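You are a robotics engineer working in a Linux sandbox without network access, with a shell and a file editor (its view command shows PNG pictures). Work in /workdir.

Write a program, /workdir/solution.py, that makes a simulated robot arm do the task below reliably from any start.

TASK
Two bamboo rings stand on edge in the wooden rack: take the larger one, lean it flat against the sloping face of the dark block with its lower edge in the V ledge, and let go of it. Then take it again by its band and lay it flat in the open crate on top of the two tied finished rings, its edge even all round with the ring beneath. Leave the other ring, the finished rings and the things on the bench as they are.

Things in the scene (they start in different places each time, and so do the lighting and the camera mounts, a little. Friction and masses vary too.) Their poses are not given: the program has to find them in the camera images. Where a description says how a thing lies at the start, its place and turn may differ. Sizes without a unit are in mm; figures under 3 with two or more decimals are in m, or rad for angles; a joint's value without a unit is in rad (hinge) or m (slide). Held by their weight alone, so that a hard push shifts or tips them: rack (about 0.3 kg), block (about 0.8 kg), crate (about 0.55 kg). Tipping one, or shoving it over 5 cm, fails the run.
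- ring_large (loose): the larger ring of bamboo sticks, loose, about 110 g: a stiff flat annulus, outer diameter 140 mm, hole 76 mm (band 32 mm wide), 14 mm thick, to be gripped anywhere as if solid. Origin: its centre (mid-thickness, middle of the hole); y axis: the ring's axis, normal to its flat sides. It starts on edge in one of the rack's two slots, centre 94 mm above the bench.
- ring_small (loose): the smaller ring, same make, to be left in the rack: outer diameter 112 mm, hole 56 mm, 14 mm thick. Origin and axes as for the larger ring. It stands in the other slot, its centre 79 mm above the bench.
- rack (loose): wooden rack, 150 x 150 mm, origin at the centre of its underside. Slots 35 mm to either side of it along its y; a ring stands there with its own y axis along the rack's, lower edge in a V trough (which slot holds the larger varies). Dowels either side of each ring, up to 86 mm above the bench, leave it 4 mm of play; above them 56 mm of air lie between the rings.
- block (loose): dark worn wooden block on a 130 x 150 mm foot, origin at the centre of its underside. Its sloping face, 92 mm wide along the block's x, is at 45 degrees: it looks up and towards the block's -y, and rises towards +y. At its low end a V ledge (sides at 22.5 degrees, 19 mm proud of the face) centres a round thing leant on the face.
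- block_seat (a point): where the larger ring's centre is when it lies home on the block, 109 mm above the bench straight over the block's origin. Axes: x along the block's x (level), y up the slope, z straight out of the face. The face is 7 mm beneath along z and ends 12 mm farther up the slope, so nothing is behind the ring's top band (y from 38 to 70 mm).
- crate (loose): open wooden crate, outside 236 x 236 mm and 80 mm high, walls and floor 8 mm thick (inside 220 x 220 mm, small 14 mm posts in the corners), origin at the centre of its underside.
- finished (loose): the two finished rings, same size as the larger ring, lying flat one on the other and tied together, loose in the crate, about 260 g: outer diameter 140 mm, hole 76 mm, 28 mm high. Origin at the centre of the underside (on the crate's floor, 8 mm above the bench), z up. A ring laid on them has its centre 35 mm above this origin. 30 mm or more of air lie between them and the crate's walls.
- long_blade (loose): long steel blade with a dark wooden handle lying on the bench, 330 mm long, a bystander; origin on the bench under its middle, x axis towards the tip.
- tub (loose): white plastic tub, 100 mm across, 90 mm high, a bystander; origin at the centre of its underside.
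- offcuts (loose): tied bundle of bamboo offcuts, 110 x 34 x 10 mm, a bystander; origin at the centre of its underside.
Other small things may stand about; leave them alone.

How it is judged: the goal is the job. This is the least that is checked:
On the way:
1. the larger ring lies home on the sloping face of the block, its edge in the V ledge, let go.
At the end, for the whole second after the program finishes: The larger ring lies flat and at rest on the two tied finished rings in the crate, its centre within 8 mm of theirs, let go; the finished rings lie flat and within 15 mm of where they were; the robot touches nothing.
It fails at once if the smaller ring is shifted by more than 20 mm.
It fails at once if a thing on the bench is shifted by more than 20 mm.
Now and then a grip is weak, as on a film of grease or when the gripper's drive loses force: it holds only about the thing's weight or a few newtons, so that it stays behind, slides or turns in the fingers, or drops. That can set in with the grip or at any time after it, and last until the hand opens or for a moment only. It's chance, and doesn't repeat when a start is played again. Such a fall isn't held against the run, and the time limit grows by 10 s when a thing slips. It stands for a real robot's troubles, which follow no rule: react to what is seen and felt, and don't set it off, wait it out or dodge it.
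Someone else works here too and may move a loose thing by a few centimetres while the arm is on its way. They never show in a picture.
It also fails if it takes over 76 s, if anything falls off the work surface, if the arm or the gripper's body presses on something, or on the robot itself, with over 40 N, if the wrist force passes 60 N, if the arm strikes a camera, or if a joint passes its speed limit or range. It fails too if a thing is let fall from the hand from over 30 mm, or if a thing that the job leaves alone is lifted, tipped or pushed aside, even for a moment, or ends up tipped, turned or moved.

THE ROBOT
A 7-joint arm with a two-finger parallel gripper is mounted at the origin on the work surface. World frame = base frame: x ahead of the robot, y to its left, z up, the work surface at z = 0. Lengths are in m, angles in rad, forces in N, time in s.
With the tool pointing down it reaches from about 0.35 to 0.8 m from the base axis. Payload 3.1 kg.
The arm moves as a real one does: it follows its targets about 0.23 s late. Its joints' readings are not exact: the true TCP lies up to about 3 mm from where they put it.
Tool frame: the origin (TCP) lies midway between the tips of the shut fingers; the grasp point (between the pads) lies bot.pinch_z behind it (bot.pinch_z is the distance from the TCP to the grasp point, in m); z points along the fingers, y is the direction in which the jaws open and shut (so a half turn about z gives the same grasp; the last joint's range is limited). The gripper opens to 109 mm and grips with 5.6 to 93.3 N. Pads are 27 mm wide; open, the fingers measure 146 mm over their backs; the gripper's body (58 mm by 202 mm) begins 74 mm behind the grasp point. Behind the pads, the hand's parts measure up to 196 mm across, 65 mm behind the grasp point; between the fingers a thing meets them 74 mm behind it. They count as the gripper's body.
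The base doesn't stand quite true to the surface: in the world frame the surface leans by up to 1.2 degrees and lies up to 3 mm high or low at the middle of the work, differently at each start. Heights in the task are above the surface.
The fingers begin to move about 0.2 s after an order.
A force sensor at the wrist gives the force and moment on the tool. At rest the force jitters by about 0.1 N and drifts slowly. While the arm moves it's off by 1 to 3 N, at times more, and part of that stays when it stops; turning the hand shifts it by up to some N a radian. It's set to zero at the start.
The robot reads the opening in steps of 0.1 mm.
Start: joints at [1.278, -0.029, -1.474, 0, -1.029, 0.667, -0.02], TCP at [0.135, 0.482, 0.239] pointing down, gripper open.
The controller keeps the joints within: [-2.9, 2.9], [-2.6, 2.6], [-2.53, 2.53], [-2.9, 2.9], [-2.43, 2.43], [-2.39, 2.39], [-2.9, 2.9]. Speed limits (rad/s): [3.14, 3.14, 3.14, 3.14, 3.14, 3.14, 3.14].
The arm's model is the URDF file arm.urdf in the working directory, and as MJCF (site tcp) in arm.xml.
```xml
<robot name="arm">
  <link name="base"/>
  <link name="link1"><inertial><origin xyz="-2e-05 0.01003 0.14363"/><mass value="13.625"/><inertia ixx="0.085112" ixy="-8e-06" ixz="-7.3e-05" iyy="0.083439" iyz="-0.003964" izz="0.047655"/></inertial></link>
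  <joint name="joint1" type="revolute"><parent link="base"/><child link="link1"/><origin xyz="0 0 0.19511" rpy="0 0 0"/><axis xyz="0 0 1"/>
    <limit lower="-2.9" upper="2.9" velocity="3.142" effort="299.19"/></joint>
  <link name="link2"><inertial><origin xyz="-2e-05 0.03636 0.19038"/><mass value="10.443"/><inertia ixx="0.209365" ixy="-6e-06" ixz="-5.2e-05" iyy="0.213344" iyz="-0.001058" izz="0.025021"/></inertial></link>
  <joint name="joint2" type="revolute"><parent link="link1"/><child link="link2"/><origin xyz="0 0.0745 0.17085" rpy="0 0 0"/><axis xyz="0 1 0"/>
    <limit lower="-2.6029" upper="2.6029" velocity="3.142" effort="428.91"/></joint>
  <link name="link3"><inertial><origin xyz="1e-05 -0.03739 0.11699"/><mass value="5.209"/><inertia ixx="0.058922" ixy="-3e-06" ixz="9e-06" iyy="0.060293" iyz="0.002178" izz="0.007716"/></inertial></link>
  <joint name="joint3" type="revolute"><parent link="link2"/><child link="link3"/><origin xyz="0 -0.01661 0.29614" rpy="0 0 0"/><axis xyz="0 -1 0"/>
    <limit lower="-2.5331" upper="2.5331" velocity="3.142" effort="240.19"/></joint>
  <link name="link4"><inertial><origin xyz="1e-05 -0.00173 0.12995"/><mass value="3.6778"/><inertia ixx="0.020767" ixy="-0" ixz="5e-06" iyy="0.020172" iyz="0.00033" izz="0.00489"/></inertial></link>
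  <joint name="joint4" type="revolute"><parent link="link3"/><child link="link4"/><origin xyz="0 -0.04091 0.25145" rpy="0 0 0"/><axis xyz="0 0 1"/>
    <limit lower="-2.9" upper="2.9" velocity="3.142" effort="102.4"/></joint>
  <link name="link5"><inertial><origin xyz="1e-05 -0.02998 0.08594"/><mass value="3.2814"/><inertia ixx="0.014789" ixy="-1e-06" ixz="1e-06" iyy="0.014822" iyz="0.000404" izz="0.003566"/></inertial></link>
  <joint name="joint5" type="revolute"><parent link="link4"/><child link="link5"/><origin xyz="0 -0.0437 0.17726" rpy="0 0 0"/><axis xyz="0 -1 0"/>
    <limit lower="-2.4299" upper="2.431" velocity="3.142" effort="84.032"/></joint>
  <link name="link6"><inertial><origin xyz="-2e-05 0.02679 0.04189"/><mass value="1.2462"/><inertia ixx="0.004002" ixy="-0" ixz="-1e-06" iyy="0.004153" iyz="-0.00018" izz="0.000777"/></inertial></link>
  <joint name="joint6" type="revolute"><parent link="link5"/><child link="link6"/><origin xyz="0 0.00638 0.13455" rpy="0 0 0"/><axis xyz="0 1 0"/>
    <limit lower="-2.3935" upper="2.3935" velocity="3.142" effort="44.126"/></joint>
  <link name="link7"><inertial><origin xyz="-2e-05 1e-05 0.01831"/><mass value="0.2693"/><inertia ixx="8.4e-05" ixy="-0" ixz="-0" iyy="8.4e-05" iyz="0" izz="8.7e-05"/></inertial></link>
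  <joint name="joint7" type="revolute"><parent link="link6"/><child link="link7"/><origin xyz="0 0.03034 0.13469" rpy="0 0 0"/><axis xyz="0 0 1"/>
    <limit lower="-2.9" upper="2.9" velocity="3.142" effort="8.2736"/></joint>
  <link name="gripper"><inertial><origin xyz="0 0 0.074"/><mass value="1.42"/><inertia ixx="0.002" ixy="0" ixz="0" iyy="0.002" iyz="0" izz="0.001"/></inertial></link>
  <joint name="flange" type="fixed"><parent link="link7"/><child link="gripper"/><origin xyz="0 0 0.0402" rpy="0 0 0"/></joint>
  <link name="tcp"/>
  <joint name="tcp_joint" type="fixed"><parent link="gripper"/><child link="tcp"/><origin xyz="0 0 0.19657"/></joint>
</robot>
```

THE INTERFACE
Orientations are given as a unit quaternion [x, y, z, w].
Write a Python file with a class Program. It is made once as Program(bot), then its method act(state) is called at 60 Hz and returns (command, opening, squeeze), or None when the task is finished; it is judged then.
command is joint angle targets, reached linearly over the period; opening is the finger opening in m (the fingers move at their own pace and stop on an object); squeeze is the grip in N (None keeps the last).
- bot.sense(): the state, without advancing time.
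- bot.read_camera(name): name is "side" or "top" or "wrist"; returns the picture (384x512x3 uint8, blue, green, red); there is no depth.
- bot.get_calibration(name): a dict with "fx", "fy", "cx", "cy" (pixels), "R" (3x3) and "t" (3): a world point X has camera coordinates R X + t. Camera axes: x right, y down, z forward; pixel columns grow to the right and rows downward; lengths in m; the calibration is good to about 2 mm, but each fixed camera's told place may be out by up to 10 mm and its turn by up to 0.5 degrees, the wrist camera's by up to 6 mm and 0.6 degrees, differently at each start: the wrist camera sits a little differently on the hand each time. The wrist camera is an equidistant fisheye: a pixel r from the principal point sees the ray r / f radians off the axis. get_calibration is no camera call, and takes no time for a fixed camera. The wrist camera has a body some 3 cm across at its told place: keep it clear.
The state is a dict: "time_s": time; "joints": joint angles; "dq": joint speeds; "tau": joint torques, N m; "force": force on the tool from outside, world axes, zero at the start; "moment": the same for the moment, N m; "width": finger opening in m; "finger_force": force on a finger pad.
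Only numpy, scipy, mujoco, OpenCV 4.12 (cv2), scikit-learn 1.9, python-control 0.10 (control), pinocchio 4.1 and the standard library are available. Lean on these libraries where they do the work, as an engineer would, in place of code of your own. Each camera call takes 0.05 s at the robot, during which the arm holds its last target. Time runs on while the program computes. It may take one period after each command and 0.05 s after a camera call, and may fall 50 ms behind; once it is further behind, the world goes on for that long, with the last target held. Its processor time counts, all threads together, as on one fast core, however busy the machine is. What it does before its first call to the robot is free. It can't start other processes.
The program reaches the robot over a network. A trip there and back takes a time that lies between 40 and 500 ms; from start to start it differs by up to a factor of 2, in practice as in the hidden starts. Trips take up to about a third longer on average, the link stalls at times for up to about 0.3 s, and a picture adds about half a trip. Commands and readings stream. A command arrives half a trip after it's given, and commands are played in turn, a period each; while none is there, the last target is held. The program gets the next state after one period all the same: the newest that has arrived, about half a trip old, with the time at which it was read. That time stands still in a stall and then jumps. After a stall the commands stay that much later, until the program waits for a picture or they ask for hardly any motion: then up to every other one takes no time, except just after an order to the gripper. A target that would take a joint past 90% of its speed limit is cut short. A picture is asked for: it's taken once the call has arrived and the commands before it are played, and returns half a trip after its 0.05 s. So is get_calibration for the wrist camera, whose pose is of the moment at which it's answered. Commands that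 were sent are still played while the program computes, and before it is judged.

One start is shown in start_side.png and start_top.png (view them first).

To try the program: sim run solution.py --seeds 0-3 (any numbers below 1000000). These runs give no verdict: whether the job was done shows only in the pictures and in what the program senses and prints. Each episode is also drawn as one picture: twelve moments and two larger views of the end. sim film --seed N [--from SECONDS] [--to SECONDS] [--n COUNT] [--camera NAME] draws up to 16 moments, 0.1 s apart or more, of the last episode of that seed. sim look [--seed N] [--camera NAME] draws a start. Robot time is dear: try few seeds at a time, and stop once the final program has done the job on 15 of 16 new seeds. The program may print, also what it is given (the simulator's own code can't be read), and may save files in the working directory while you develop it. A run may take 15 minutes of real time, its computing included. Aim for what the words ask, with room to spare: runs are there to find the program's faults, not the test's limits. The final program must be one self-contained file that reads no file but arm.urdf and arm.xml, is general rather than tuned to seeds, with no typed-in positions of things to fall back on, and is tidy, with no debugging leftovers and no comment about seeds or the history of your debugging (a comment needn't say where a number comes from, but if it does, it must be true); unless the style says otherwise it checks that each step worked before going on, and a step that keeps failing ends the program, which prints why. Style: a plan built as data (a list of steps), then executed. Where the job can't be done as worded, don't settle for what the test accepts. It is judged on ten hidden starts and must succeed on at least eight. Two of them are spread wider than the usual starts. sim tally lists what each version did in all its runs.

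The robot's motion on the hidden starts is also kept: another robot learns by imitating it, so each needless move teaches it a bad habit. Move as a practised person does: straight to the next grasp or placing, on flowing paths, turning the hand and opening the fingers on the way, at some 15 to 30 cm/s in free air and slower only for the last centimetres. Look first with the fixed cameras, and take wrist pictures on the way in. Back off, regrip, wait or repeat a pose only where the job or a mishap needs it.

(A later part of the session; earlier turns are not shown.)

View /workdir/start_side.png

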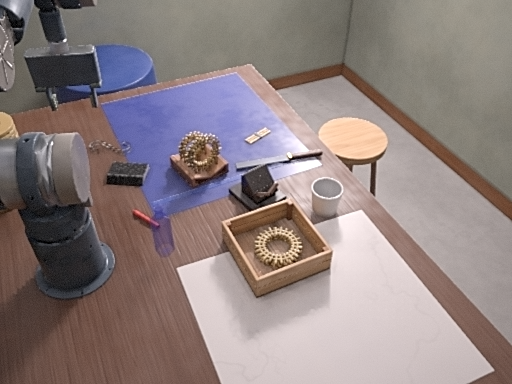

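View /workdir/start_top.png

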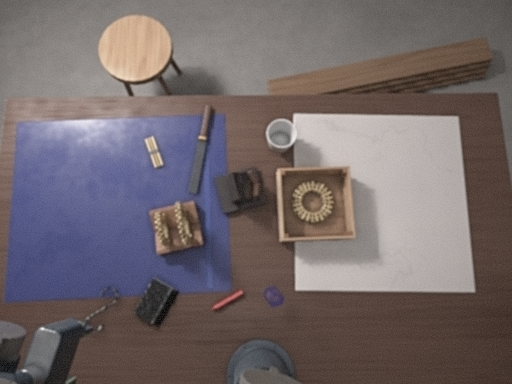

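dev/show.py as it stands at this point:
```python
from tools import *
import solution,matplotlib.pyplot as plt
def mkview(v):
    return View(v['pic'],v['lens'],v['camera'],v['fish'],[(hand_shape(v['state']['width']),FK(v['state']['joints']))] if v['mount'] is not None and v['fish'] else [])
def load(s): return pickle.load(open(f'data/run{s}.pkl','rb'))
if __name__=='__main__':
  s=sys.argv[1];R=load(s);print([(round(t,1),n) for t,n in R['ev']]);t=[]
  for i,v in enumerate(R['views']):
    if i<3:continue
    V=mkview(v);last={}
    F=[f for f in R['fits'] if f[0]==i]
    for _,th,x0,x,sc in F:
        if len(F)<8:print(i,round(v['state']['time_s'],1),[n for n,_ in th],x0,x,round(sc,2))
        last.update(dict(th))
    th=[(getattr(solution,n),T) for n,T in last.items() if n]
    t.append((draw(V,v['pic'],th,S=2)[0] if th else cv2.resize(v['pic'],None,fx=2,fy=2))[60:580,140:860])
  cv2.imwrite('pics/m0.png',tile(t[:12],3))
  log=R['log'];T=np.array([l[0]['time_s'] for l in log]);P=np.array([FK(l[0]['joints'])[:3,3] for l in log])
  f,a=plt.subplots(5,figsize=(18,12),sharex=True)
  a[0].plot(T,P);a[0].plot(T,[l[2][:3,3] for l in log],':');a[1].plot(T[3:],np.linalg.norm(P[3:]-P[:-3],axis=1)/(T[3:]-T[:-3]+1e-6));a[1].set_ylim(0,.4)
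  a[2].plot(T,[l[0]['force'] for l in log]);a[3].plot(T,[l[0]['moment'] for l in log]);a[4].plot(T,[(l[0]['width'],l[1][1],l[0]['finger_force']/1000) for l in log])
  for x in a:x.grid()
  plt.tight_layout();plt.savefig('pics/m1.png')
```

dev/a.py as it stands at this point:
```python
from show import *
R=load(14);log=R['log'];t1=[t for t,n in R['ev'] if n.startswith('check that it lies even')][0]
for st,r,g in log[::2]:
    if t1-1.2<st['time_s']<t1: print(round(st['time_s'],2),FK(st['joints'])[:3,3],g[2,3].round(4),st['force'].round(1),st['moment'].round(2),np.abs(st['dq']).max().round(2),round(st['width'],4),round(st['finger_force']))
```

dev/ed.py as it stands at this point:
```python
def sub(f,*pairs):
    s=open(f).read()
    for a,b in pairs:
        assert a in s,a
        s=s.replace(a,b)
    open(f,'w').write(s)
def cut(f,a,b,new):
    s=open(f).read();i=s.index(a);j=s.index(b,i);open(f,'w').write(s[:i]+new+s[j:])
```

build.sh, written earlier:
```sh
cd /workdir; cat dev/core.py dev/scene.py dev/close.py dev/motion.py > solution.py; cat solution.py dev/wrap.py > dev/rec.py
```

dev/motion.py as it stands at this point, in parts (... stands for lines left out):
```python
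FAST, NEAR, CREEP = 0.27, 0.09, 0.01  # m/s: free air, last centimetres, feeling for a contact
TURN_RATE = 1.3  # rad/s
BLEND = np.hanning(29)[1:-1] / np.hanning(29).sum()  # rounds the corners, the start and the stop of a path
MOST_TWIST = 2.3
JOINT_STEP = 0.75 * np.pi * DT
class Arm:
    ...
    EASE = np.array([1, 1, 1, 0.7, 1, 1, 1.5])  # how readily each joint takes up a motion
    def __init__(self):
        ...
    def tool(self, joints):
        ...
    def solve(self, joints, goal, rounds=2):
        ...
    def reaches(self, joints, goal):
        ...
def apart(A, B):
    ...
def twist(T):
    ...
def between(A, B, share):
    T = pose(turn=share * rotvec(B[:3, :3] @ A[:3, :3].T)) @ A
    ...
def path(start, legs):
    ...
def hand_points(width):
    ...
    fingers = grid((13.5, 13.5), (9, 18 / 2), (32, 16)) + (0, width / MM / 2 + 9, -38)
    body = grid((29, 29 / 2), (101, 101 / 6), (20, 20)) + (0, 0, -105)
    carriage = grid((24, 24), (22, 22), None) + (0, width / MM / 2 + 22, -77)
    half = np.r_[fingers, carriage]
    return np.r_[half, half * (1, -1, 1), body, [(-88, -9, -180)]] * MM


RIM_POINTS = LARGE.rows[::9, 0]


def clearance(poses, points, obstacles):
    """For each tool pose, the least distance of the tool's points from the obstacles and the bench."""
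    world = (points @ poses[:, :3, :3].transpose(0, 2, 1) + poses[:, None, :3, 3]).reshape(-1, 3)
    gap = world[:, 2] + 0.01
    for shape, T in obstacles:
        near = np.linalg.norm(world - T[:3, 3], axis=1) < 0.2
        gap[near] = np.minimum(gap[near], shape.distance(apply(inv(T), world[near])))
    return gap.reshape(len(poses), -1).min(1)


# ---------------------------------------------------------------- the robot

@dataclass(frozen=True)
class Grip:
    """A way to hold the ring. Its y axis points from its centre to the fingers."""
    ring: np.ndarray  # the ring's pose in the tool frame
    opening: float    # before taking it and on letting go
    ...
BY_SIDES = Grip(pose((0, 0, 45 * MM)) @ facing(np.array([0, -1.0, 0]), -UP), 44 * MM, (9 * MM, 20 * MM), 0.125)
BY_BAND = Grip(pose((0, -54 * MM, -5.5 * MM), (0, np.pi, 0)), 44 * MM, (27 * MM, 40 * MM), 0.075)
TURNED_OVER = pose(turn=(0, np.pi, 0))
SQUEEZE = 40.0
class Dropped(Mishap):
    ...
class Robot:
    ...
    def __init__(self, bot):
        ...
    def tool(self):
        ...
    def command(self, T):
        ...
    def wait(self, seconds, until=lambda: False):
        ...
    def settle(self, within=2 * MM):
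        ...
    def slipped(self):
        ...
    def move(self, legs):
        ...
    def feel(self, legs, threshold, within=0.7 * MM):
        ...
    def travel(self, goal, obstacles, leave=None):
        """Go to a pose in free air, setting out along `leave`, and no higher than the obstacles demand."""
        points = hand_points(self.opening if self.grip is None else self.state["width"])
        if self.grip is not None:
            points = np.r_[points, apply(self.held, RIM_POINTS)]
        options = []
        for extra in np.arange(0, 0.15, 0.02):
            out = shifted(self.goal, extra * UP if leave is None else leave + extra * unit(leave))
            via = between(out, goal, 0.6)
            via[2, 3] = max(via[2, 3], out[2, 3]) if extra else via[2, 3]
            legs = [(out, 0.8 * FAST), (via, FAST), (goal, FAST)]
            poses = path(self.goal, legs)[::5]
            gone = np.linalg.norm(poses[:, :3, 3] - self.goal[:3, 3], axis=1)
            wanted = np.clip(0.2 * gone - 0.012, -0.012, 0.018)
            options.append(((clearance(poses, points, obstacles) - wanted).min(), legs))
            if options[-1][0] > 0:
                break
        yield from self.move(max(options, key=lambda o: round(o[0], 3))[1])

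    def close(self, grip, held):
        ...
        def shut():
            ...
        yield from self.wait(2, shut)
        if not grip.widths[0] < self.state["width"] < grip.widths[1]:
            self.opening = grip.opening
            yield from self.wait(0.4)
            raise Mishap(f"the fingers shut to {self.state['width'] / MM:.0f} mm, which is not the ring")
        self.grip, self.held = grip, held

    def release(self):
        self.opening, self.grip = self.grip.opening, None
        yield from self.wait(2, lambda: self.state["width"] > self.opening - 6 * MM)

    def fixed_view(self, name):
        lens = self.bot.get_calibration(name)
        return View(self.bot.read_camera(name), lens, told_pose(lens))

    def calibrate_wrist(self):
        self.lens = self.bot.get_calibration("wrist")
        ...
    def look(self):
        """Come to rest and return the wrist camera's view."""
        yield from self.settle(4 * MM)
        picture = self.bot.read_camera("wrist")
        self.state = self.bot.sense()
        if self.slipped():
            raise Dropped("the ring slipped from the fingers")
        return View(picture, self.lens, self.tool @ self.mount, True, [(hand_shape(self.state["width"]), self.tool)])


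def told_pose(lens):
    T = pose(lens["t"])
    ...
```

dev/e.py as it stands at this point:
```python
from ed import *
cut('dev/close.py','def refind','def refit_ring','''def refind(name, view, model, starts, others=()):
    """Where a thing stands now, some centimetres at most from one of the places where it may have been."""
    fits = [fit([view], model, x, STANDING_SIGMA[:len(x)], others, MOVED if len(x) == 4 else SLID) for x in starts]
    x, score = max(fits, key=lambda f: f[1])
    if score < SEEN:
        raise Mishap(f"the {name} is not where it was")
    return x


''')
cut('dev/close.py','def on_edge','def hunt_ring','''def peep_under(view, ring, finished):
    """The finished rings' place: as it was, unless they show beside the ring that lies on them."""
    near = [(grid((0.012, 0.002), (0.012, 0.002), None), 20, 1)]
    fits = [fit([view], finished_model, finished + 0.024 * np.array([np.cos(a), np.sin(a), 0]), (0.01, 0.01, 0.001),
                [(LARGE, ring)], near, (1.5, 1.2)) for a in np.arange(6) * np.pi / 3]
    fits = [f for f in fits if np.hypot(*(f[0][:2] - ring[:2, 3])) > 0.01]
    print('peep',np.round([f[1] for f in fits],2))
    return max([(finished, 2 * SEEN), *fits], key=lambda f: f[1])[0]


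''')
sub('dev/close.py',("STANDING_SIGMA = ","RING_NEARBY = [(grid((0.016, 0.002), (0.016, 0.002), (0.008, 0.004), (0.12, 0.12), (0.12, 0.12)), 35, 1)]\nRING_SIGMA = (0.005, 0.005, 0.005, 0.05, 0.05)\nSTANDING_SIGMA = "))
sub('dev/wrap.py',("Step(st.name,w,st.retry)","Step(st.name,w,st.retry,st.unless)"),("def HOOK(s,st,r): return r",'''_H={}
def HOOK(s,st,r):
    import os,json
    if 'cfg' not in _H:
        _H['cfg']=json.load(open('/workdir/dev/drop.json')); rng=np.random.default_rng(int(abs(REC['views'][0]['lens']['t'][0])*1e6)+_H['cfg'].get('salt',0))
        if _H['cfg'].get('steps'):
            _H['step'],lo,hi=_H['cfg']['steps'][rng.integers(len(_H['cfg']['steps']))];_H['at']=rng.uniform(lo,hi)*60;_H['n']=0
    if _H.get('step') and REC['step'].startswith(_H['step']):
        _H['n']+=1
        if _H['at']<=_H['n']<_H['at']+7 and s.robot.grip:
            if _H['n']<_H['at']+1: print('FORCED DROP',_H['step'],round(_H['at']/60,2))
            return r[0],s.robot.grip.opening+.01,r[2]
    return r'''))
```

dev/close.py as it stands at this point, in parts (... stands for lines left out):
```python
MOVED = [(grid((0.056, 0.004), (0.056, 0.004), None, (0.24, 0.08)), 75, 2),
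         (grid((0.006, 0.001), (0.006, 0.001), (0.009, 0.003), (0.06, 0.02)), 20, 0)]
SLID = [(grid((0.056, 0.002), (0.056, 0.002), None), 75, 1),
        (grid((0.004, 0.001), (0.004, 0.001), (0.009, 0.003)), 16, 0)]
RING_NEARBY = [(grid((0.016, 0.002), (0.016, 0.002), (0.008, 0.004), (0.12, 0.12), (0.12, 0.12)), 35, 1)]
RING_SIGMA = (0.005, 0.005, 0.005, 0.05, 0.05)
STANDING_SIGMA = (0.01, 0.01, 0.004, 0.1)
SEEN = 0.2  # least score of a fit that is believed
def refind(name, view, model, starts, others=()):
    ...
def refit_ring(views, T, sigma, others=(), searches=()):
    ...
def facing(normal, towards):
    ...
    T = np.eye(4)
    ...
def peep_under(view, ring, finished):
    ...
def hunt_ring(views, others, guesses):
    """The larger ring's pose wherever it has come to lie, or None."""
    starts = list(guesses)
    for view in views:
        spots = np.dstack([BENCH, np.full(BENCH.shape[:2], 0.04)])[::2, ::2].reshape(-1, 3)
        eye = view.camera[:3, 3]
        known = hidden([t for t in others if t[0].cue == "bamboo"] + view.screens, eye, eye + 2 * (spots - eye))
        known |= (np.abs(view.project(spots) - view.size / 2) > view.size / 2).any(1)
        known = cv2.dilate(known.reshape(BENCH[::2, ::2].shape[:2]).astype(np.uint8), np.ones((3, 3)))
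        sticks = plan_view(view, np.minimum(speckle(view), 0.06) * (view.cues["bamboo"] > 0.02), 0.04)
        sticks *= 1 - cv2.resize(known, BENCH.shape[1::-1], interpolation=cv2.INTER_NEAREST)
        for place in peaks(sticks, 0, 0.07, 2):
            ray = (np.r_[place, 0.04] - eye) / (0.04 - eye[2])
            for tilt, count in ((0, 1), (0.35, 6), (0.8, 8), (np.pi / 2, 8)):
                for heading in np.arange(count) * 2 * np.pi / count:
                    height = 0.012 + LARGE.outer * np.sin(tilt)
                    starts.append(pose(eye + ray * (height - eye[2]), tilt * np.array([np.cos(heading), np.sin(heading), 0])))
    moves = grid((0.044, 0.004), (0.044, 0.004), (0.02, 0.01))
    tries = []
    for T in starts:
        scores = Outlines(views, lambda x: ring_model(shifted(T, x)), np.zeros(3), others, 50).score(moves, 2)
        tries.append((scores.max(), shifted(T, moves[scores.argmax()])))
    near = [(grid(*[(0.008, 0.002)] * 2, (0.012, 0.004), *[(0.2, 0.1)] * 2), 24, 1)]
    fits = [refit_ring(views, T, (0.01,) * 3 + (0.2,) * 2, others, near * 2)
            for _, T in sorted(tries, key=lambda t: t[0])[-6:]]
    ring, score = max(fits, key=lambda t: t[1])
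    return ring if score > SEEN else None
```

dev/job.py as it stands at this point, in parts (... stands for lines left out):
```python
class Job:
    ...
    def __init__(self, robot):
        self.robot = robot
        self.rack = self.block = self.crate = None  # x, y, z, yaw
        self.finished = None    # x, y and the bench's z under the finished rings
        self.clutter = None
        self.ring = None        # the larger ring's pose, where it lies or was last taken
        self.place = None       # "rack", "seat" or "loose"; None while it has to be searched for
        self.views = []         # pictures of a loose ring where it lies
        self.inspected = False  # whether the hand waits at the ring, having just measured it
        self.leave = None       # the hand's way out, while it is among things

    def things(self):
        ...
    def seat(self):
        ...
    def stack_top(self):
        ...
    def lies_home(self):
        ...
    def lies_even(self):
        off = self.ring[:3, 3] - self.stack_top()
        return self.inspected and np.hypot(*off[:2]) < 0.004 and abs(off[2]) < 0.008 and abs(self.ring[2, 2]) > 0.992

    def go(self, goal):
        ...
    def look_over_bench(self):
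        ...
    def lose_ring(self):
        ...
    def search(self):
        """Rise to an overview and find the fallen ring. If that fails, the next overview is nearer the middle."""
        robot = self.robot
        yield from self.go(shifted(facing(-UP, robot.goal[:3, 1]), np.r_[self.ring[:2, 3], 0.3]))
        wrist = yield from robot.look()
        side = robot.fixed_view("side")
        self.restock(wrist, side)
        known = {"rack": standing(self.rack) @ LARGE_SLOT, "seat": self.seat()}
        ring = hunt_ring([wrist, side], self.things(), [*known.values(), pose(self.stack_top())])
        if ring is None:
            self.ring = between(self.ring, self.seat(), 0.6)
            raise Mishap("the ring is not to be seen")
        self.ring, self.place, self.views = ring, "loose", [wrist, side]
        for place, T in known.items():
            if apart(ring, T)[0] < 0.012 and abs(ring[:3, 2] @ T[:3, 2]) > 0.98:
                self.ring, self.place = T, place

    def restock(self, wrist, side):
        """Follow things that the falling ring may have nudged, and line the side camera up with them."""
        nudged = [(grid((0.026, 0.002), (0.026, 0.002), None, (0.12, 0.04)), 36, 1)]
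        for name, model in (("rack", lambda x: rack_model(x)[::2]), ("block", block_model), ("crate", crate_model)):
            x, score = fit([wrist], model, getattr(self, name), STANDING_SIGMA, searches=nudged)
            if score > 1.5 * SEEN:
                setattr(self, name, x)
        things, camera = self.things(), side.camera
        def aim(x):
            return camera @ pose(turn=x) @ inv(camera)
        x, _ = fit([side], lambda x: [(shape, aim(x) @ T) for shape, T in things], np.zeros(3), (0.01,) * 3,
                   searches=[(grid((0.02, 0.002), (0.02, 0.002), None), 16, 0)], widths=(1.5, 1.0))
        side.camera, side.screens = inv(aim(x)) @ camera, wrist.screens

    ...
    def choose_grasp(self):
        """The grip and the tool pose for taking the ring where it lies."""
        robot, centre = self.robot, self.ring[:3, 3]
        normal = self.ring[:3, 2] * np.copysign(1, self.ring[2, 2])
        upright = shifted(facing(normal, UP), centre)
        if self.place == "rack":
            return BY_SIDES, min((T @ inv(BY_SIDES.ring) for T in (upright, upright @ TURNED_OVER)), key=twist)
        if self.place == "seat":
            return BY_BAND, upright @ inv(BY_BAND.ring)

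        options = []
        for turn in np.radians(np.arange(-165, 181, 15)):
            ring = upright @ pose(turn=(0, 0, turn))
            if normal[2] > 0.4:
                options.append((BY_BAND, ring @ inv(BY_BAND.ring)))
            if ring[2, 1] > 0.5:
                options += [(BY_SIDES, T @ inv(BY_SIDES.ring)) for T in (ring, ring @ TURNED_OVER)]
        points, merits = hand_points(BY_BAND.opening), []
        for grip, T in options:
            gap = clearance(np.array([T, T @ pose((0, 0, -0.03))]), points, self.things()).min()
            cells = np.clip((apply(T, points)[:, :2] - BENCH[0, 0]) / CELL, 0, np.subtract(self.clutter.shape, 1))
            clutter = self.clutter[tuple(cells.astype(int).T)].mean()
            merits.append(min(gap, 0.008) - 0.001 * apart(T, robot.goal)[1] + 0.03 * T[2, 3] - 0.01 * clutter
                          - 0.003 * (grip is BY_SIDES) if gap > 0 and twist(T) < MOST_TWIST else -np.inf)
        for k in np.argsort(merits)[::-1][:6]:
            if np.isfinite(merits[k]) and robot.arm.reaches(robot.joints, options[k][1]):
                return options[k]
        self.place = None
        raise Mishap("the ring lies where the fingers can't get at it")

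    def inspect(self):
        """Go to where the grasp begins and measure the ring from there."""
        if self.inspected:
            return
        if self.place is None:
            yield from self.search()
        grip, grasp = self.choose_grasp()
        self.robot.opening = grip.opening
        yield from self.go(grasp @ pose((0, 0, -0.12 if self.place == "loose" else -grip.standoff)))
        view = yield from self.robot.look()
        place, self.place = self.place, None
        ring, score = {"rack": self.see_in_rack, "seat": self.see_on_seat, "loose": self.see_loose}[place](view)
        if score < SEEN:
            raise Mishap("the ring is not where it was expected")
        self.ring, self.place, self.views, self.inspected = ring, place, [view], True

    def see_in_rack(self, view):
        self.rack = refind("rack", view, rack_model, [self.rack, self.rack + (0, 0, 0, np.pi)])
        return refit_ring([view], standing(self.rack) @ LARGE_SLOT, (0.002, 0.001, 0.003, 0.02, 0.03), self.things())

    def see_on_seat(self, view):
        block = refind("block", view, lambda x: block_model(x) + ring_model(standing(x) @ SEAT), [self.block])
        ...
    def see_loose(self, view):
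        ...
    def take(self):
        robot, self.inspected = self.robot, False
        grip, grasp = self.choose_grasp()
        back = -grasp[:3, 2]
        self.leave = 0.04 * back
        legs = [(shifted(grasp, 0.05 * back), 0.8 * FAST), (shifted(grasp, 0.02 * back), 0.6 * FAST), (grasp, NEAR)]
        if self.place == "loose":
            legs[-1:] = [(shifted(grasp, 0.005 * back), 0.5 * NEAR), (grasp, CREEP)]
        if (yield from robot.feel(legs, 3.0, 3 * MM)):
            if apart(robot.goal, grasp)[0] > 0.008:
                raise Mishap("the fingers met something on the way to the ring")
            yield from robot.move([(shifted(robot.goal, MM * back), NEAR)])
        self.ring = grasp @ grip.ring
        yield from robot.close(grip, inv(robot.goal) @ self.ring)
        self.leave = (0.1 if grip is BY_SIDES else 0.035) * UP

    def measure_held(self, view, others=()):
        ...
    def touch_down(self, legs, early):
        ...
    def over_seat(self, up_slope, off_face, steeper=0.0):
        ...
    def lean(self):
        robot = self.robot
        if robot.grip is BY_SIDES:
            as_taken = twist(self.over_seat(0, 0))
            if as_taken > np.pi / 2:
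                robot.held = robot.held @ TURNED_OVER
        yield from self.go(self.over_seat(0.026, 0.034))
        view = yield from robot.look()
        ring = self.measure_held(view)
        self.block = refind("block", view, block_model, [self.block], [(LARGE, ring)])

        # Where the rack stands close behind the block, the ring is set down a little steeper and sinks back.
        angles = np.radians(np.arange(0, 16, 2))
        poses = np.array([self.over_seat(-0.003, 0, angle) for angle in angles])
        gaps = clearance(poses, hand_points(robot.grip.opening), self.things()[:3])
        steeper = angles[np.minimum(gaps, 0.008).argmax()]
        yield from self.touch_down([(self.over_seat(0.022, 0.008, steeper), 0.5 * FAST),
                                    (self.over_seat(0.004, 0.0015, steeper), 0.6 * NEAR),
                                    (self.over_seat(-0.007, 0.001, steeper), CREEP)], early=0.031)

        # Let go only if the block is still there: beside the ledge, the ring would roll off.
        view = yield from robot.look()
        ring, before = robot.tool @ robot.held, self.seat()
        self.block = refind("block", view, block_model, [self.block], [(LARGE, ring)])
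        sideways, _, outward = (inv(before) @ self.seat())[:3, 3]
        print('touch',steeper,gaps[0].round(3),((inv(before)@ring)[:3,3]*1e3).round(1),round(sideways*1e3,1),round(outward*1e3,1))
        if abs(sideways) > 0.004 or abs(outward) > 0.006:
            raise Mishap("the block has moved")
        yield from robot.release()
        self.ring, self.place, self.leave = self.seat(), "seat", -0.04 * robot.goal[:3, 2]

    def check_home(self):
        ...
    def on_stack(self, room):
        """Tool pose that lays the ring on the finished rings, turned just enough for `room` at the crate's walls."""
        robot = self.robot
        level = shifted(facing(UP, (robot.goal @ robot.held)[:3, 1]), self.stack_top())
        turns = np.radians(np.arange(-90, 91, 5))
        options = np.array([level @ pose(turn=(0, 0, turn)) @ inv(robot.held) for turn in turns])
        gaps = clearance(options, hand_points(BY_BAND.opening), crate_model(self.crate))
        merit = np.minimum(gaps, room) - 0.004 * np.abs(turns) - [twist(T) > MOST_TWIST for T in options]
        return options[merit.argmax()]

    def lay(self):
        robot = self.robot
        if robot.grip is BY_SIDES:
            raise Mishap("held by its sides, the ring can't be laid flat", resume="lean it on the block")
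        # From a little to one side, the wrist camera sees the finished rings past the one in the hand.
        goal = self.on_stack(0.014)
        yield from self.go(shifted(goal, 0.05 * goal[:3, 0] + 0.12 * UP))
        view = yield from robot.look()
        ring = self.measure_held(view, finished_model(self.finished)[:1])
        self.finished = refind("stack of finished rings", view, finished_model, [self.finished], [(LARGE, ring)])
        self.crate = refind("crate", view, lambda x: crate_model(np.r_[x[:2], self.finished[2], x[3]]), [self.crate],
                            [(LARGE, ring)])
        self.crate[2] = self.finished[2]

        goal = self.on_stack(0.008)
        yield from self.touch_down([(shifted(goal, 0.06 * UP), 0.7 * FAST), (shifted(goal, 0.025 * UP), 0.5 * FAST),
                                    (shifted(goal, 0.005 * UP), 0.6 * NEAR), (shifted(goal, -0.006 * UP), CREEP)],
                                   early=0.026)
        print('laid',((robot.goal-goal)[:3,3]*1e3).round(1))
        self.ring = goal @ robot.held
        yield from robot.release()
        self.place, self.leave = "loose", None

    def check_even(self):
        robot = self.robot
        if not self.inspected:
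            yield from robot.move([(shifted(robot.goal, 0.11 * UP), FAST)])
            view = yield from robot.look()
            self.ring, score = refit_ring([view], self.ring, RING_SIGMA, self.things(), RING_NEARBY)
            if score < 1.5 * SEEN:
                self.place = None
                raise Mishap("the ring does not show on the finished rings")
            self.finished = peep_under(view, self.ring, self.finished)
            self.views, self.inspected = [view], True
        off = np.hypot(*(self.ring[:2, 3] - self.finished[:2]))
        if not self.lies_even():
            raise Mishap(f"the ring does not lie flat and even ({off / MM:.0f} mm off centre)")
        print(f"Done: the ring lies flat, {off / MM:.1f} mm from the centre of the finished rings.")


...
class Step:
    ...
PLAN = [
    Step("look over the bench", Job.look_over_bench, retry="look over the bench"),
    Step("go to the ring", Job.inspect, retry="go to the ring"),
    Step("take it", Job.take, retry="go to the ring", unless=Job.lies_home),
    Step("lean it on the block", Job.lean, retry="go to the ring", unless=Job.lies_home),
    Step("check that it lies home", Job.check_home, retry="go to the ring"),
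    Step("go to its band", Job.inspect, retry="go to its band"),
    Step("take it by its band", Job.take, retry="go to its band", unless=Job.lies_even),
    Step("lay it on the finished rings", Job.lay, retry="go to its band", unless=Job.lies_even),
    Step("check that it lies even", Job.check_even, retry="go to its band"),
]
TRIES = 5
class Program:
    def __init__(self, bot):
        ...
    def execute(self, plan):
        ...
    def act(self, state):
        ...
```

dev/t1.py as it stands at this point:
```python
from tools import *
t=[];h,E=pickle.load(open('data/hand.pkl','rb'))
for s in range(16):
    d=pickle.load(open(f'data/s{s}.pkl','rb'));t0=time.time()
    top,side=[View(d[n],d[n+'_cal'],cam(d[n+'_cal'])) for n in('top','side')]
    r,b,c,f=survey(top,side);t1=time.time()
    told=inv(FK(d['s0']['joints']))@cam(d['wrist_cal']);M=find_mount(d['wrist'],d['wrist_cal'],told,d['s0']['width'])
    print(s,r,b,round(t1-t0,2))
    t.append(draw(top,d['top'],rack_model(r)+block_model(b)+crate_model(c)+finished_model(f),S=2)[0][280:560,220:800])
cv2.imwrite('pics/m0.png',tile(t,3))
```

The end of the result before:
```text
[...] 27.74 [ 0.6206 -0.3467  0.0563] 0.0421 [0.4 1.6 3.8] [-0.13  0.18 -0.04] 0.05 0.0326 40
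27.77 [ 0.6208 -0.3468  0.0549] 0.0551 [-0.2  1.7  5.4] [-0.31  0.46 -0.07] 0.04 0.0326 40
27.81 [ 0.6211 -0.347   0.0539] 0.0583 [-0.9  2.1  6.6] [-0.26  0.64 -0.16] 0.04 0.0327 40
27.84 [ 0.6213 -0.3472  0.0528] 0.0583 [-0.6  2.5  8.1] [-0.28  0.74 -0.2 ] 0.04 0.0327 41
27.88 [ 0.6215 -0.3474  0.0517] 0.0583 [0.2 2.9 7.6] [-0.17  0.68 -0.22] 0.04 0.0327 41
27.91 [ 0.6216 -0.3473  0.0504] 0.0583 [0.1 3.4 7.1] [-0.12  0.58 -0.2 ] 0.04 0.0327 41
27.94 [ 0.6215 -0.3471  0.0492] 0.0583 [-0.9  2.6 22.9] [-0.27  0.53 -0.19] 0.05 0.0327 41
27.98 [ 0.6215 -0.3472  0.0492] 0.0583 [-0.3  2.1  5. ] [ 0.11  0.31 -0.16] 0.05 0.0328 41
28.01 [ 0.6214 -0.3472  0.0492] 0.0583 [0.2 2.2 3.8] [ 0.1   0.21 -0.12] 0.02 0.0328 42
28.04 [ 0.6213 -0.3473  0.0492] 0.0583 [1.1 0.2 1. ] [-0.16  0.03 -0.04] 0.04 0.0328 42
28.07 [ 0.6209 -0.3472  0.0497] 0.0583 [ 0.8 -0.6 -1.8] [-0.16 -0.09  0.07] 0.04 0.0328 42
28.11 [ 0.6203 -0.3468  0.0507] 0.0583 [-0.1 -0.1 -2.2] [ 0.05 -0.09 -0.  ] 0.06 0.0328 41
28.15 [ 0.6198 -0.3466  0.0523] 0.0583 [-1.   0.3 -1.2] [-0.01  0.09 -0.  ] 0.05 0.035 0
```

```bash
cd /workdir; cat > dev/a.py <<'E'
from show import *
R=load(14);log=R['log']
for st,r,g in log[::6]:
    if 23.5<st['time_s']<27.2: print(round(st['time_s'],2),FK(st['joints'])[:3,3],st['moment'].round(2),round(st['width'],4),round(st['finger_force']))
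v=R['views'][11];print(v['job']['finished'],v['job']['ring'],v['held'],R['views'][10]['held'])
print([f[1][0][1] for f in R['fits'] if f[0]==11][0])
E
python dev/a.py
```

```text
23.54 [ 0.5922 -0.0969  0.0099] [-0.05  0.04  0.01] 0.0439 0
23.64 [ 0.5923 -0.0969  0.0084] [-0.05  0.05  0.  ] 0.0439 0
23.74 [ 0.5922 -0.0969  0.0072] [-0.05  0.04 -0.  ] 0.0439 0
23.84 [ 0.592  -0.0969  0.0061] [-0.05  0.04 -0.  ] 0.0439 0
23.94 [ 0.5919 -0.0969  0.0055] [-0.06  0.04  0.  ] 0.0439 0
24.04 [ 0.592  -0.0969  0.0052] [-0.05  0.04 -0.01] 0.0439 0
24.14 [ 0.592  -0.0969  0.0051] [-0.06  0.03 -0.02] 0.0425 0
24.24 [ 0.592  -0.0969  0.0051] [-0.08  0.06 -0.02] 0.0339 38
24.34 [ 0.592  -0.0968  0.005 ] [-0.    0.06 -0.02] 0.0339 38
24.44 [ 0.592  -0.0969  0.0051] [ 0.    0.07 -0.01] 0.0339 38
24.54 [ 0.592  -0.0969  0.0051] [-0.    0.08 -0.03] 0.0339 38
24.64 [ 0.5914 -0.0967  0.0055] [-0.06 -0.17  0.01] 0.0339 38
24.74 [ 0.5881 -0.0961  0.0119] [ 0.03  0.08 -0.01] 0.0339 38
24.85 [ 0.591  -0.0977  0.0294] [ 0.07 -0.04 -0.01] 0.0339 38
24.94 [ 0.5938 -0.1028  0.0471] [ 0.14 -0.08  0.  ] 0.0339 38
25.04 [ 0.5939 -0.1149  0.0636] [ 0.11 -0.04 -0.  ] 0.0339 38
25.14 [ 0.5927 -0.1328  0.0774] [ 0.06 -0.01 -0.  ] 0.0339 38
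25.24 [ 0.5908 -0.1527  0.0904] [0.19 0.03 0.01] 0.0336 43
25.35 [ 0.592  -0.1791  0.1065] [ 0.02 -0.11 -0.01] 0.0336 43
25.44 [ 0.5909 -0.2006  0.1183] [-0.02 -0.02  0.  ] 0.0336 43
25.54 [ 0.5896 -0.2238  0.1307] [-0.03 -0.06  0.  ] 0.0336 43
25.64 [ 0.5882 -0.2454  0.1423] [-0.11 -0.01 -0.  ] 0.0336 43
25.74 [ 0.5875 -0.2619  0.1508] [-0.16 -0.04  0.  ] 0.0336 43
25.85 [ 0.5868 -0.2712  0.1555] [-0.16 -0.04  0.  ] 0.0336 43
25.94 [ 0.5863 -0.273   0.1563] [-0.03 -0.05 -0.  ] 0.0336 43
26.31 [ 0.5867 -0.2752  0.1574] [-0.02 -0.04  0.01] 0.0336 43
26.41 [ 0.5866 -0.2755  0.1574] [-0.02 -0.05 -0.  ] 0.0336 43
26.52 [ 0.5866 -0.2757  0.1574] [-0.02 -0.04 -0.  ] 0.0336 43
26.62 [ 0.5872 -0.2764  0.1573] [ 0.02 -0.   -0.  ] 0.0336 43
26.71 [ 0.5892 -0.279   0.1557] [ 0.06 -0.02 -0.  ] 0.0336 43
26.81 [ 0.5923 -0.2854  0.1507] [ 0.06 -0.01 -0.01] 0.0336 43
26.92 [ 0.597  -0.2965  0.1409] [-0.   -0.01 -0.02] 0.034 15
27.02 [ 0.602  -0.3083  0.1297] [ 0.   -0.05 -0.01] 0.0327 40
27.12 [ 0.6078 -0.3211  0.1183] [-0.03 -0.08  0.02] 0.0326 40
[ 0.5788 -0.3794  0.0027] [[ 0.6339  0.7734 -0.      0.5788]
 [-0.7734  0.6339 -0.     -0.3794]
 [-0.      0.      1.      0.0457]
 [ 0.      0.      0.      1.    ]] None [[-1.     -0.      0.     -0.    ]
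 [ 0.      1.     -0.     -0.054 ]
 [-0.     -0.     -1.     -0.0055]
 [ 0.      0.      0.      1.    ]]
[[ 0.6338  0.7733 -0.0182  0.579 ]
 [-0.7734  0.6339  0.0027 -0.3787]
 [ 0.0136  0.0124  0.9998  0.0502]
 [ 0.      0.      0.      1.    ]]
```

```bash
cd /workdir; cat > dev/e.py <<'E'
from ed import *
cut('dev/motion.py','def clearance(','# ---------------------------------------------------------------- the robot','''def clearance(poses, points, obstacles):
    """Least distance of the tool's points from each obstacle (rows) at each tool pose (columns), up to 3 cm."""
    world = (points @ poses[:, :3, :3].transpose(0, 2, 1) + poses[:, None, :3, 3]).reshape(-1, 3)
    gaps = np.full((len(obstacles), len(world)), 0.03)
    for gap, (shape, T) in zip(gaps, obstacles):
        near = (np.linalg.norm(world - T[:3, 3], axis=1) < 0.22) & (world[:, 2] < 0.2)
        gap[near] = np.minimum(shape.distance(apply(inv(T), world[near])), 0.03)
    return gaps.reshape(len(obstacles), len(poses), -1).min(2)


''')
cut('dev/motion.py','        options = []\n        for extra','    def release(','''        way_out = 0 if leave is None else np.linalg.norm(leave)
        options = []
        for extra in np.arange(0, 0.15, 0.02):
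            out = shifted(self.goal, extra * UP if leave is None else leave + extra * unit(leave))
            via = between(out, goal, 0.6)
            via[2, 3] = max(via[2, 3], out[2, 3]) if extra else via[2, 3]
            legs = [(out, 0.8 * FAST), (via, FAST), (goal, FAST)]
            poses = path(self.goal, legs)[::4]
            gaps = clearance(poses, points, obstacles)
            # Keep 2 cm away from everything, except from what is nearer than that at either end.
            gone = np.linalg.norm(poses[:, :3, 3] - self.goal[:3, 3], axis=1)
            from_start = gaps[:, :1] - 0.003 + 0.4 * np.maximum(gone - 0.8 * way_out, 0)
            wanted = np.minimum(np.minimum(from_start, gaps[:, -1:] - 0.003), 0.02)
            shortfall = np.maximum(wanted - gaps, 0).max(1).sum()
            options.append((shortfall + 0.03 * extra, legs))
            if shortfall < MM:
                break
        yield from self.move(min(options, key=lambda o: o[0])[1])

    def close(self, grip, held):
        """Shut the fingers on the ring, which should lie at `held` in the tool frame."""
        self.opening, readings = 0.0, []
        def shut():
            now, width = self.state["time_s"], self.state["width"]
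            readings.append((now, width))
            earlier = [w for t, w in readings if t < now - 0.1]
            steady = earlier and earlier[-1] - width < 0.3 * MM and width < earlier[0] - 3 * MM
            return steady or (self.state["finger_force"] > 0.8 * SQUEEZE and width < grip.widths[1])
        yield from self.wait(2, shut)
        if not grip.widths[0] < self.state["width"] < grip.widths[1]:
            width, self.opening = self.state["width"], grip.opening
            yield from self.wait(0.4)
            raise Mishap(f"the fingers shut to {width / MM:.0f} mm, which is not the ring")
        self.grip, self.held = grip, held

''')
cut('dev/motion.py','    def release(','    def fixed_view','''    def release(self, opening):
        self.opening, self.grip, before = opening, None, self.state["width"]
        yield from self.wait(2, lambda: self.state["width"] > (before + opening) / 2)

''')
sub('dev/motion.py',("# before taking it and on letting go","# before taking it"),("LARGE.rows[::9, 0]","LARGE.rows[::5, 0]"),
 ("        yield from self.settle(4 * MM)\n","        yield from self.settle(4 * MM)\n        yield from self.wait(1, lambda: self.grip or abs(self.state[\"width\"] - self.opening) < 2 * MM)\n"))
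sub('dev/scene.py',("DOWELS =","BENCH_TOP = Boxes([], [box((-2000, 2000), (-2000, 2000), (-100, -10))])\nDOWELS ="))
sub('dev/scene.py',("BENCH_TOP = Boxes([], [box((-2000, 2000), (-2000, 2000), (-100, -10))])\n",""))
cut('dev/close.py','def hunt_ring','\0' if 0 else '    return ring if score','''def likely_spots(view, others):
    """Rays (at unit drop) towards bamboo in a view that none of the known rings accounts for."""
    eye, spots = view.camera[:3, 3], np.dstack([BENCH, np.full(BENCH.shape[:2], 0.04)])[::2, ::2]
    known = [thing for thing in others if thing[0].cue == "bamboo"] + view.screens
    blind = hidden(known, eye, eye + 2 * (spots.reshape(-1, 3) - eye)).reshape(spots.shape[:2])
    blind |= (np.abs(view.project(spots) - view.size / 2) > view.size / 2).any(2)
    blind = cv2.resize(cv2.dilate(blind.astype(np.uint8), np.ones((3, 3))), BENCH.shape[1::-1])
    sticks = plan_view(view, np.minimum(speckle(view), 0.06) * (view.cues["bamboo"] > 0.02), 0.04) * (1 - blind)
    return [(np.r_[place, 0.04] - eye) / (eye[2] - 0.04) for place in peaks(sticks, 0, 0.07, 2)]


def hunt_ring(views, others, guesses):
    """Poses that the larger ring may have come to rest in, with their scores, the best first."""
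    moves = grid((0.044, 0.004), (0.044, 0.004), (0.016, 0.016))
    def slide(T):
        scores = Outlines(views, lambda x: ring_model(shifted(T, x)), np.zeros(3), others, 50).score(moves, 2)
        return scores.max(), shifted(T, moves[scores.argmax()])

    starts = [slide(T)[1] for T in guesses]
    for view in views:
        eye = view.camera[:3, 3]
        for ray in likely_spots(view, others):
            tries = []
            for tilt, count in ((0, 1), (0.4, 6), (0.9, 8), (np.pi / 2, 8)):
                centre = eye + ray * (eye[2] - 0.015 - LARGE.outer * np.sin(tilt))
                headings = np.arange(count) * (np.pi if tilt > 1 else 2 * np.pi) / count
                tries += [slide(pose(centre, (tilt * np.cos(a), tilt * np.sin(a), 0))) for a in headings]
            starts += [T for _, T in tries[:1] + sorted(tries[1:], key=lambda t: t[0])[-2:]]
    near = [(grid(*[(0.006, 0.003)] * 2, (0.012, 0.004), *[(0.2, 0.1)] * 2), 24, 1)]
    fits = [refit_ring(views, T, (0.01,) * 3 + (0.2,) * 2, others, near * 2) for T in starts]
    return sorted((f for f in fits if f[1] > SEEN and f[0][2, 3] > -0.01), key=lambda f: -f[1])
''')
s=open('dev/close.py').read();open('dev/close.py','w').write(s[:s.index('    return ring if score')])
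cut('dev/job.py','        ring = hunt_ring(','        self.ring, self.place, self.views = ring, "loose"','''        found = hunt_ring([wrist, side], self.things(), [*known.values(), pose(self.stack_top())])
        ring = self.tell_from_finished(found)
        if ring is None:
            self.ring = between(self.ring, self.seat(), 0.6)
            raise Mishap("the ring is not to be seen")
''')
sub('dev/job.py',('    def restock(','''    def tell_from_finished(self, found):
        """The best find, where the upper finished ring may be among the finds: it looks just like the loose one."""
        offsets = [T[:3, 3] - self.stack_top() for T, _ in found]
        elsewhere = [f for f, off in zip(found, offsets) if np.hypot(*off[:2]) > 0.03 or off[2] > 0.012]
        on_top = [f for f, off in zip(found, offsets) if off[2] > -LARGE.half]
        if elsewhere and elsewhere[0][1] > 1.4 * SEEN:
            return elsewhere[0][0]
        return on_top[0][0] if on_top else elsewhere[0][0] if elsewhere else None

    def restock('''),
('''        nudged = [(grid''','''        crate = self.crate
        nudged = [(grid'''),
('''        things, camera = self.things()''','''        self.finished = np.r_[self.finished[:2] + (self.crate - crate)[:2], self.crate[2]]
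        things, camera = self.things()'''),
("clearance(np.array([T, T @ pose((0, 0, -0.03))]), points, self.things()).min()","min(clearance(np.array([T, T @ pose((0, 0, -0.03))]), points, self.things()).min(),\n                      apply(T, points)[:, 2].min() + 0.008)"),
("0.001 * apart(T, robot.goal)[1]","0.002 * apart(T, robot.goal)[1]"),
("self.things()[:3])\n","self.things()[:3]).min(0)\n"),("crate_model(self.crate))\n        merit","crate_model(self.crate))[0]\n        merit"),
("        self.leave = None       #","        self.grasp = None       # the grip and the tool pose chosen for taking it\n        self.leave = None       #"),
("        grip, grasp = self.choose_grasp()\n        back","        grip, grasp = self.grasp\n        back"),
("early=0.026","early=0.016"),
("        yield from robot.release()\n        self.ring, self.place, self.leave = self.seat()","        # A finger in the hole must stand well clear, or the ring would come to hang on it.\n        yield from robot.release(robot.grip.opening + 0.016 * (robot.grip is BY_BAND))\n        self.ring, self.place, self.leave = self.seat()"),
("robot.release()","robot.release(BY_BAND.opening)"),
("""        yield from self.touch_down([(self.over_seat(0.022, 0.008, steeper), 0.5 * FAST),
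                                    (self.over_seat(0.004, 0.0015, steeper), 0.6 * NEAR),
                                    (self.over_seat(-0.007, 0.001, steeper), CREEP)], early=0.031)
""","""        air = 1.5 * MM if robot.grip is BY_SIDES else 3 * MM  # so that the ledge is met before the face
        yield from self.touch_down([(self.over_seat(0.022, 0.008, steeper), 0.5 * FAST),
                                    (self.over_seat(0.004, air, steeper), 0.6 * NEAR),
                                    (self.over_seat(-0.007, air, steeper), CREEP)], early=0.031)
"""),("abs(off[2]) < 0.008","abs(off[2]) < 0.01"),
("self.views, self.inspected = [view], True\n        off = np.hypot(*(self.ring[:2, 3] - self.finished[:2]))\n        if not self.lies_even():\n","self.views, self.inspected = [view], True\n        off = np.hypot(*(self.ring[:2, 3] - self.finished[:2]))\n        if not self.lies_even():\n            self.inspected = False\n"))
cut('dev/job.py','        grip, grasp = self.choose_grasp()\n        self.robot.opening','    def see_in_rack','''        self.grasp = self.choose_grasp()
        for _ in range(3):
            grip, grasp = self.grasp
            self.robot.opening = grip.opening
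            yield from self.go(grasp @ pose((0, 0, -0.12 if self.place == "loose" else -grip.standoff)))
            view = yield from self.robot.look()
            place, self.place = self.place, None
            ring, score = {"rack": self.see_in_rack, "seat": self.see_on_seat, "loose": self.see_loose}[place](view)
            if score < SEEN:
                raise Mishap("the ring is not where it was expected")
            self.ring, self.place, self.views = ring, place, [view]
            self.grasp = self.choose_grasp()
            if self.grasp[0] is grip and apart(self.grasp[1], self.robot.goal)[1] < 0.4:
                self.inspected = True
                return
        raise Mishap("no way to take the ring holds up to a closer look")

''')
E
python dev/e.py; sh dev/build.sh
cat > dev/t2.py <<'E'
from show import *
import glob
t=[]
class FR: pass
for f in sys.argv[1:]:
    R=load(f);Vs=R['views']
    for i in range(3,len(Vs)-1):
        if Vs[i]['fish'] and not Vs[i+1]['fish']:
            w,sd=mkview(Vs[i]),mkview(Vs[i+1]);J=Job(None);vars(J).update(Vs[i]['job']);t0=time.time()
            J.restock(w,sd);found=hunt_ring([w,sd],J.things(),[standing(J.rack)@LARGE_SLOT,J.seat(),pose(J.stack_top())]);r=J.tell_from_finished(found)
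            print(f,i,round(time.time()-t0,2),None if r is None else (r[:3,3],r[:3,2]),[(round(s,2),(T[:3,3]*1e3).round().astype(int).tolist()) for T,s in found[:5]])
            for V,im in((w,Vs[i]['pic']),(sd,Vs[i+1]['pic'])):
                t.append(crop(*draw(V,im,ring_model(r),S=2,col=(0,0,255)),2,80) if r is not None else cv2.resize(im,(320,320)))
cv2.imwrite('pics/m0.png',tile(t,6))
E
python dev/t2.py 2 10 11 12 13 14 15
cat > dev/t3.py <<'E'
from show import *
class B:
    def sense(s): return dict(joints=q,width=.014,time_s=0)
for f in range(1,16):
    R=load(f);v=R['views'][4];J0=v['job'];q=R['views'][3]['state']['joints']
    rb=Robot(B());J=Job(rb);vars(J).update(J0);J.ring=standing(J.rack)@LARGE_SLOT;J.place='rack';g,T=J.choose_grasp();rb.goal=T;rb.grip=g;rb.held=g.ring
    if twist(J.over_seat(0,0))>np.pi/2: rb.held=rb.held@TURNED_OVER
    def mv(legs):
        P=path(rb.goal,legs);print(f,'far' if np.cos(J.rack[3])<0 else 'near',P[:,2,3].max().round(3),len(P),round(time.time()-t0,3),clearance(P[25:],np.r_[hand_points(.014),apply(rb.held,RIM_POINTS)],J.things()).min(1));yield
    rb.move=mv;J.leave=.1*UP;t0=time.time();list(J.go(J.over_seat(.026,.034)))
E
python dev/t3.py
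```

View /workdir/pics/m0.png

```text
2 6 1.64 (array([0.3875, 0.0922, 0.0129]), array([-0.0257,  0.0141,  0.9996])) [(np.float64(0.4), [387, 92, 13]), (np.float64(0.4), [387, 92, 13]), (np.float64(0.4), [387, 92, 13]), (np.float64(0.4), [388, 92, 13]), (np.float64(0.39), [387, 92, 13])]
10 4 1.39 (array([0.5613, 0.3197, 0.0492]), array([ 0.1179, -0.6342,  0.7642])) [(np.float64(0.21), [539, -392, 24]), (np.float64(0.21), [561, 320, 49])]
11 4 1.97 (array([0.471 , 0.1234, 0.0046]), array([0.0202, 0.1119, 0.9935])) [(np.float64(0.39), [471, 123, 5]), (np.float64(0.39), [471, 123, 6]), (np.float64(0.38), [471, 124, 4]), (np.float64(0.38), [471, 123, 4]), (np.float64(0.38), [471, 123, 4])]
11 12 1.59 (array([ 0.4194, -0.1376,  0.0509]), array([-0.505 , -0.4099,  0.7596])) [(np.float64(0.29), [419, -138, 51]), (np.float64(0.29), [419, -138, 51]), (np.float64(0.29), [419, -138, 50]), (np.float64(0.24), [439, -384, 31]), (np.float64(0.2), [431, -132, 66])]
12 4 1.78 (array([0.5902, 0.135 , 0.0647]), array([-0.0816, -0.9935, -0.0797])) [(np.float64(0.32), [590, 135, 65]), (np.float64(0.27), [626, -336, 32])]
13 8 1.81 (array([ 0.4607, -0.3012,  0.0462]), array([ 0.4847, -0.337 ,  0.8071])) [(np.float64(0.31), [461, -301, 46]), (np.float64(0.29), [503, -343, 33]), (np.float64(0.22), [460, -298, 64])]
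14 7 2.04 (array([ 0.5454, -0.1238,  0.0114]), array([-0.0004,  0.014 ,  0.9999])) [(np.float64(0.39), [545, -124, 11]), (np.float64(0.39), [545, -124, 12]), (np.float64(0.39), [545, -124, 11]), (np.float64(0.38), [545, -124, 13]), (np.float64(0.38), [545, -124, 11])]
15 7 1.91 (array([ 0.4806, -0.1192,  0.0102]), array([-0.0146,  0.0616,  0.998 ])) [(np.float64(0.35), [531, -410, 21]), (np.float64(0.33), [481, -119, 10]), (np.float64(0.31), [481, -119, 11]), (np.float64(0.31), [481, -119, 10]), (np.float64(0.31), [481, -120, 11])]
1 far 0.299 156 0.02 [0.03   0.0027 0.03   0.0199 0.03   0.03  ]
2 far 0.288 123 0.013 [0.03   0.0027 0.03   0.0278 0.03   0.03  ]
3 far 0.282 147 0.015 [0.03   0.0027 0.03   0.018  0.03   0.03  ]
4 near 0.286 142 0.013 [0.03   0.0027 0.03   0.0184 0.03   0.03  ]
5 far 0.287 156 0.015 [0.03   0.0027 0.03   0.0188 0.03   0.03  ]
6 far 0.326 190 0.024 [0.03   0.0027 0.03   0.0199 0.03   0.03  ]
7 near 0.288 143 0.014 [0.03   0.0027 0.03   0.0201 0.03   0.03  ]
8 near 0.303 165 0.019 [0.03   0.0027 0.03   0.0189 0.03   0.03  ]
9 near 0.264 104 0.009 [0.03   0.0027 0.03   0.0245 0.03   0.03  ]
10 near 0.289 137 0.013 [0.03   0.0027 0.03   0.0247 0.03   0.03  ]
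11 near 0.316 181 0.025 [0.03   0.0027 0.03   0.0197 0.03   0.03  ]
12 near 0.303 162 0.02 [0.03   0.0027 0.03   0.0196 0.03   0.03  ]
13 far 0.327 180 0.024 [0.03   0.0027 0.03   0.0232 0.03   0.03  ]
14 far 0.279 126 0.014 [0.03   0.0027 0.03   0.0241 0.03   0.03  ]
15 near 0.288 155 0.015 [0.03   0.0027 0.03   0.0207 0.03   0.03  ]
```

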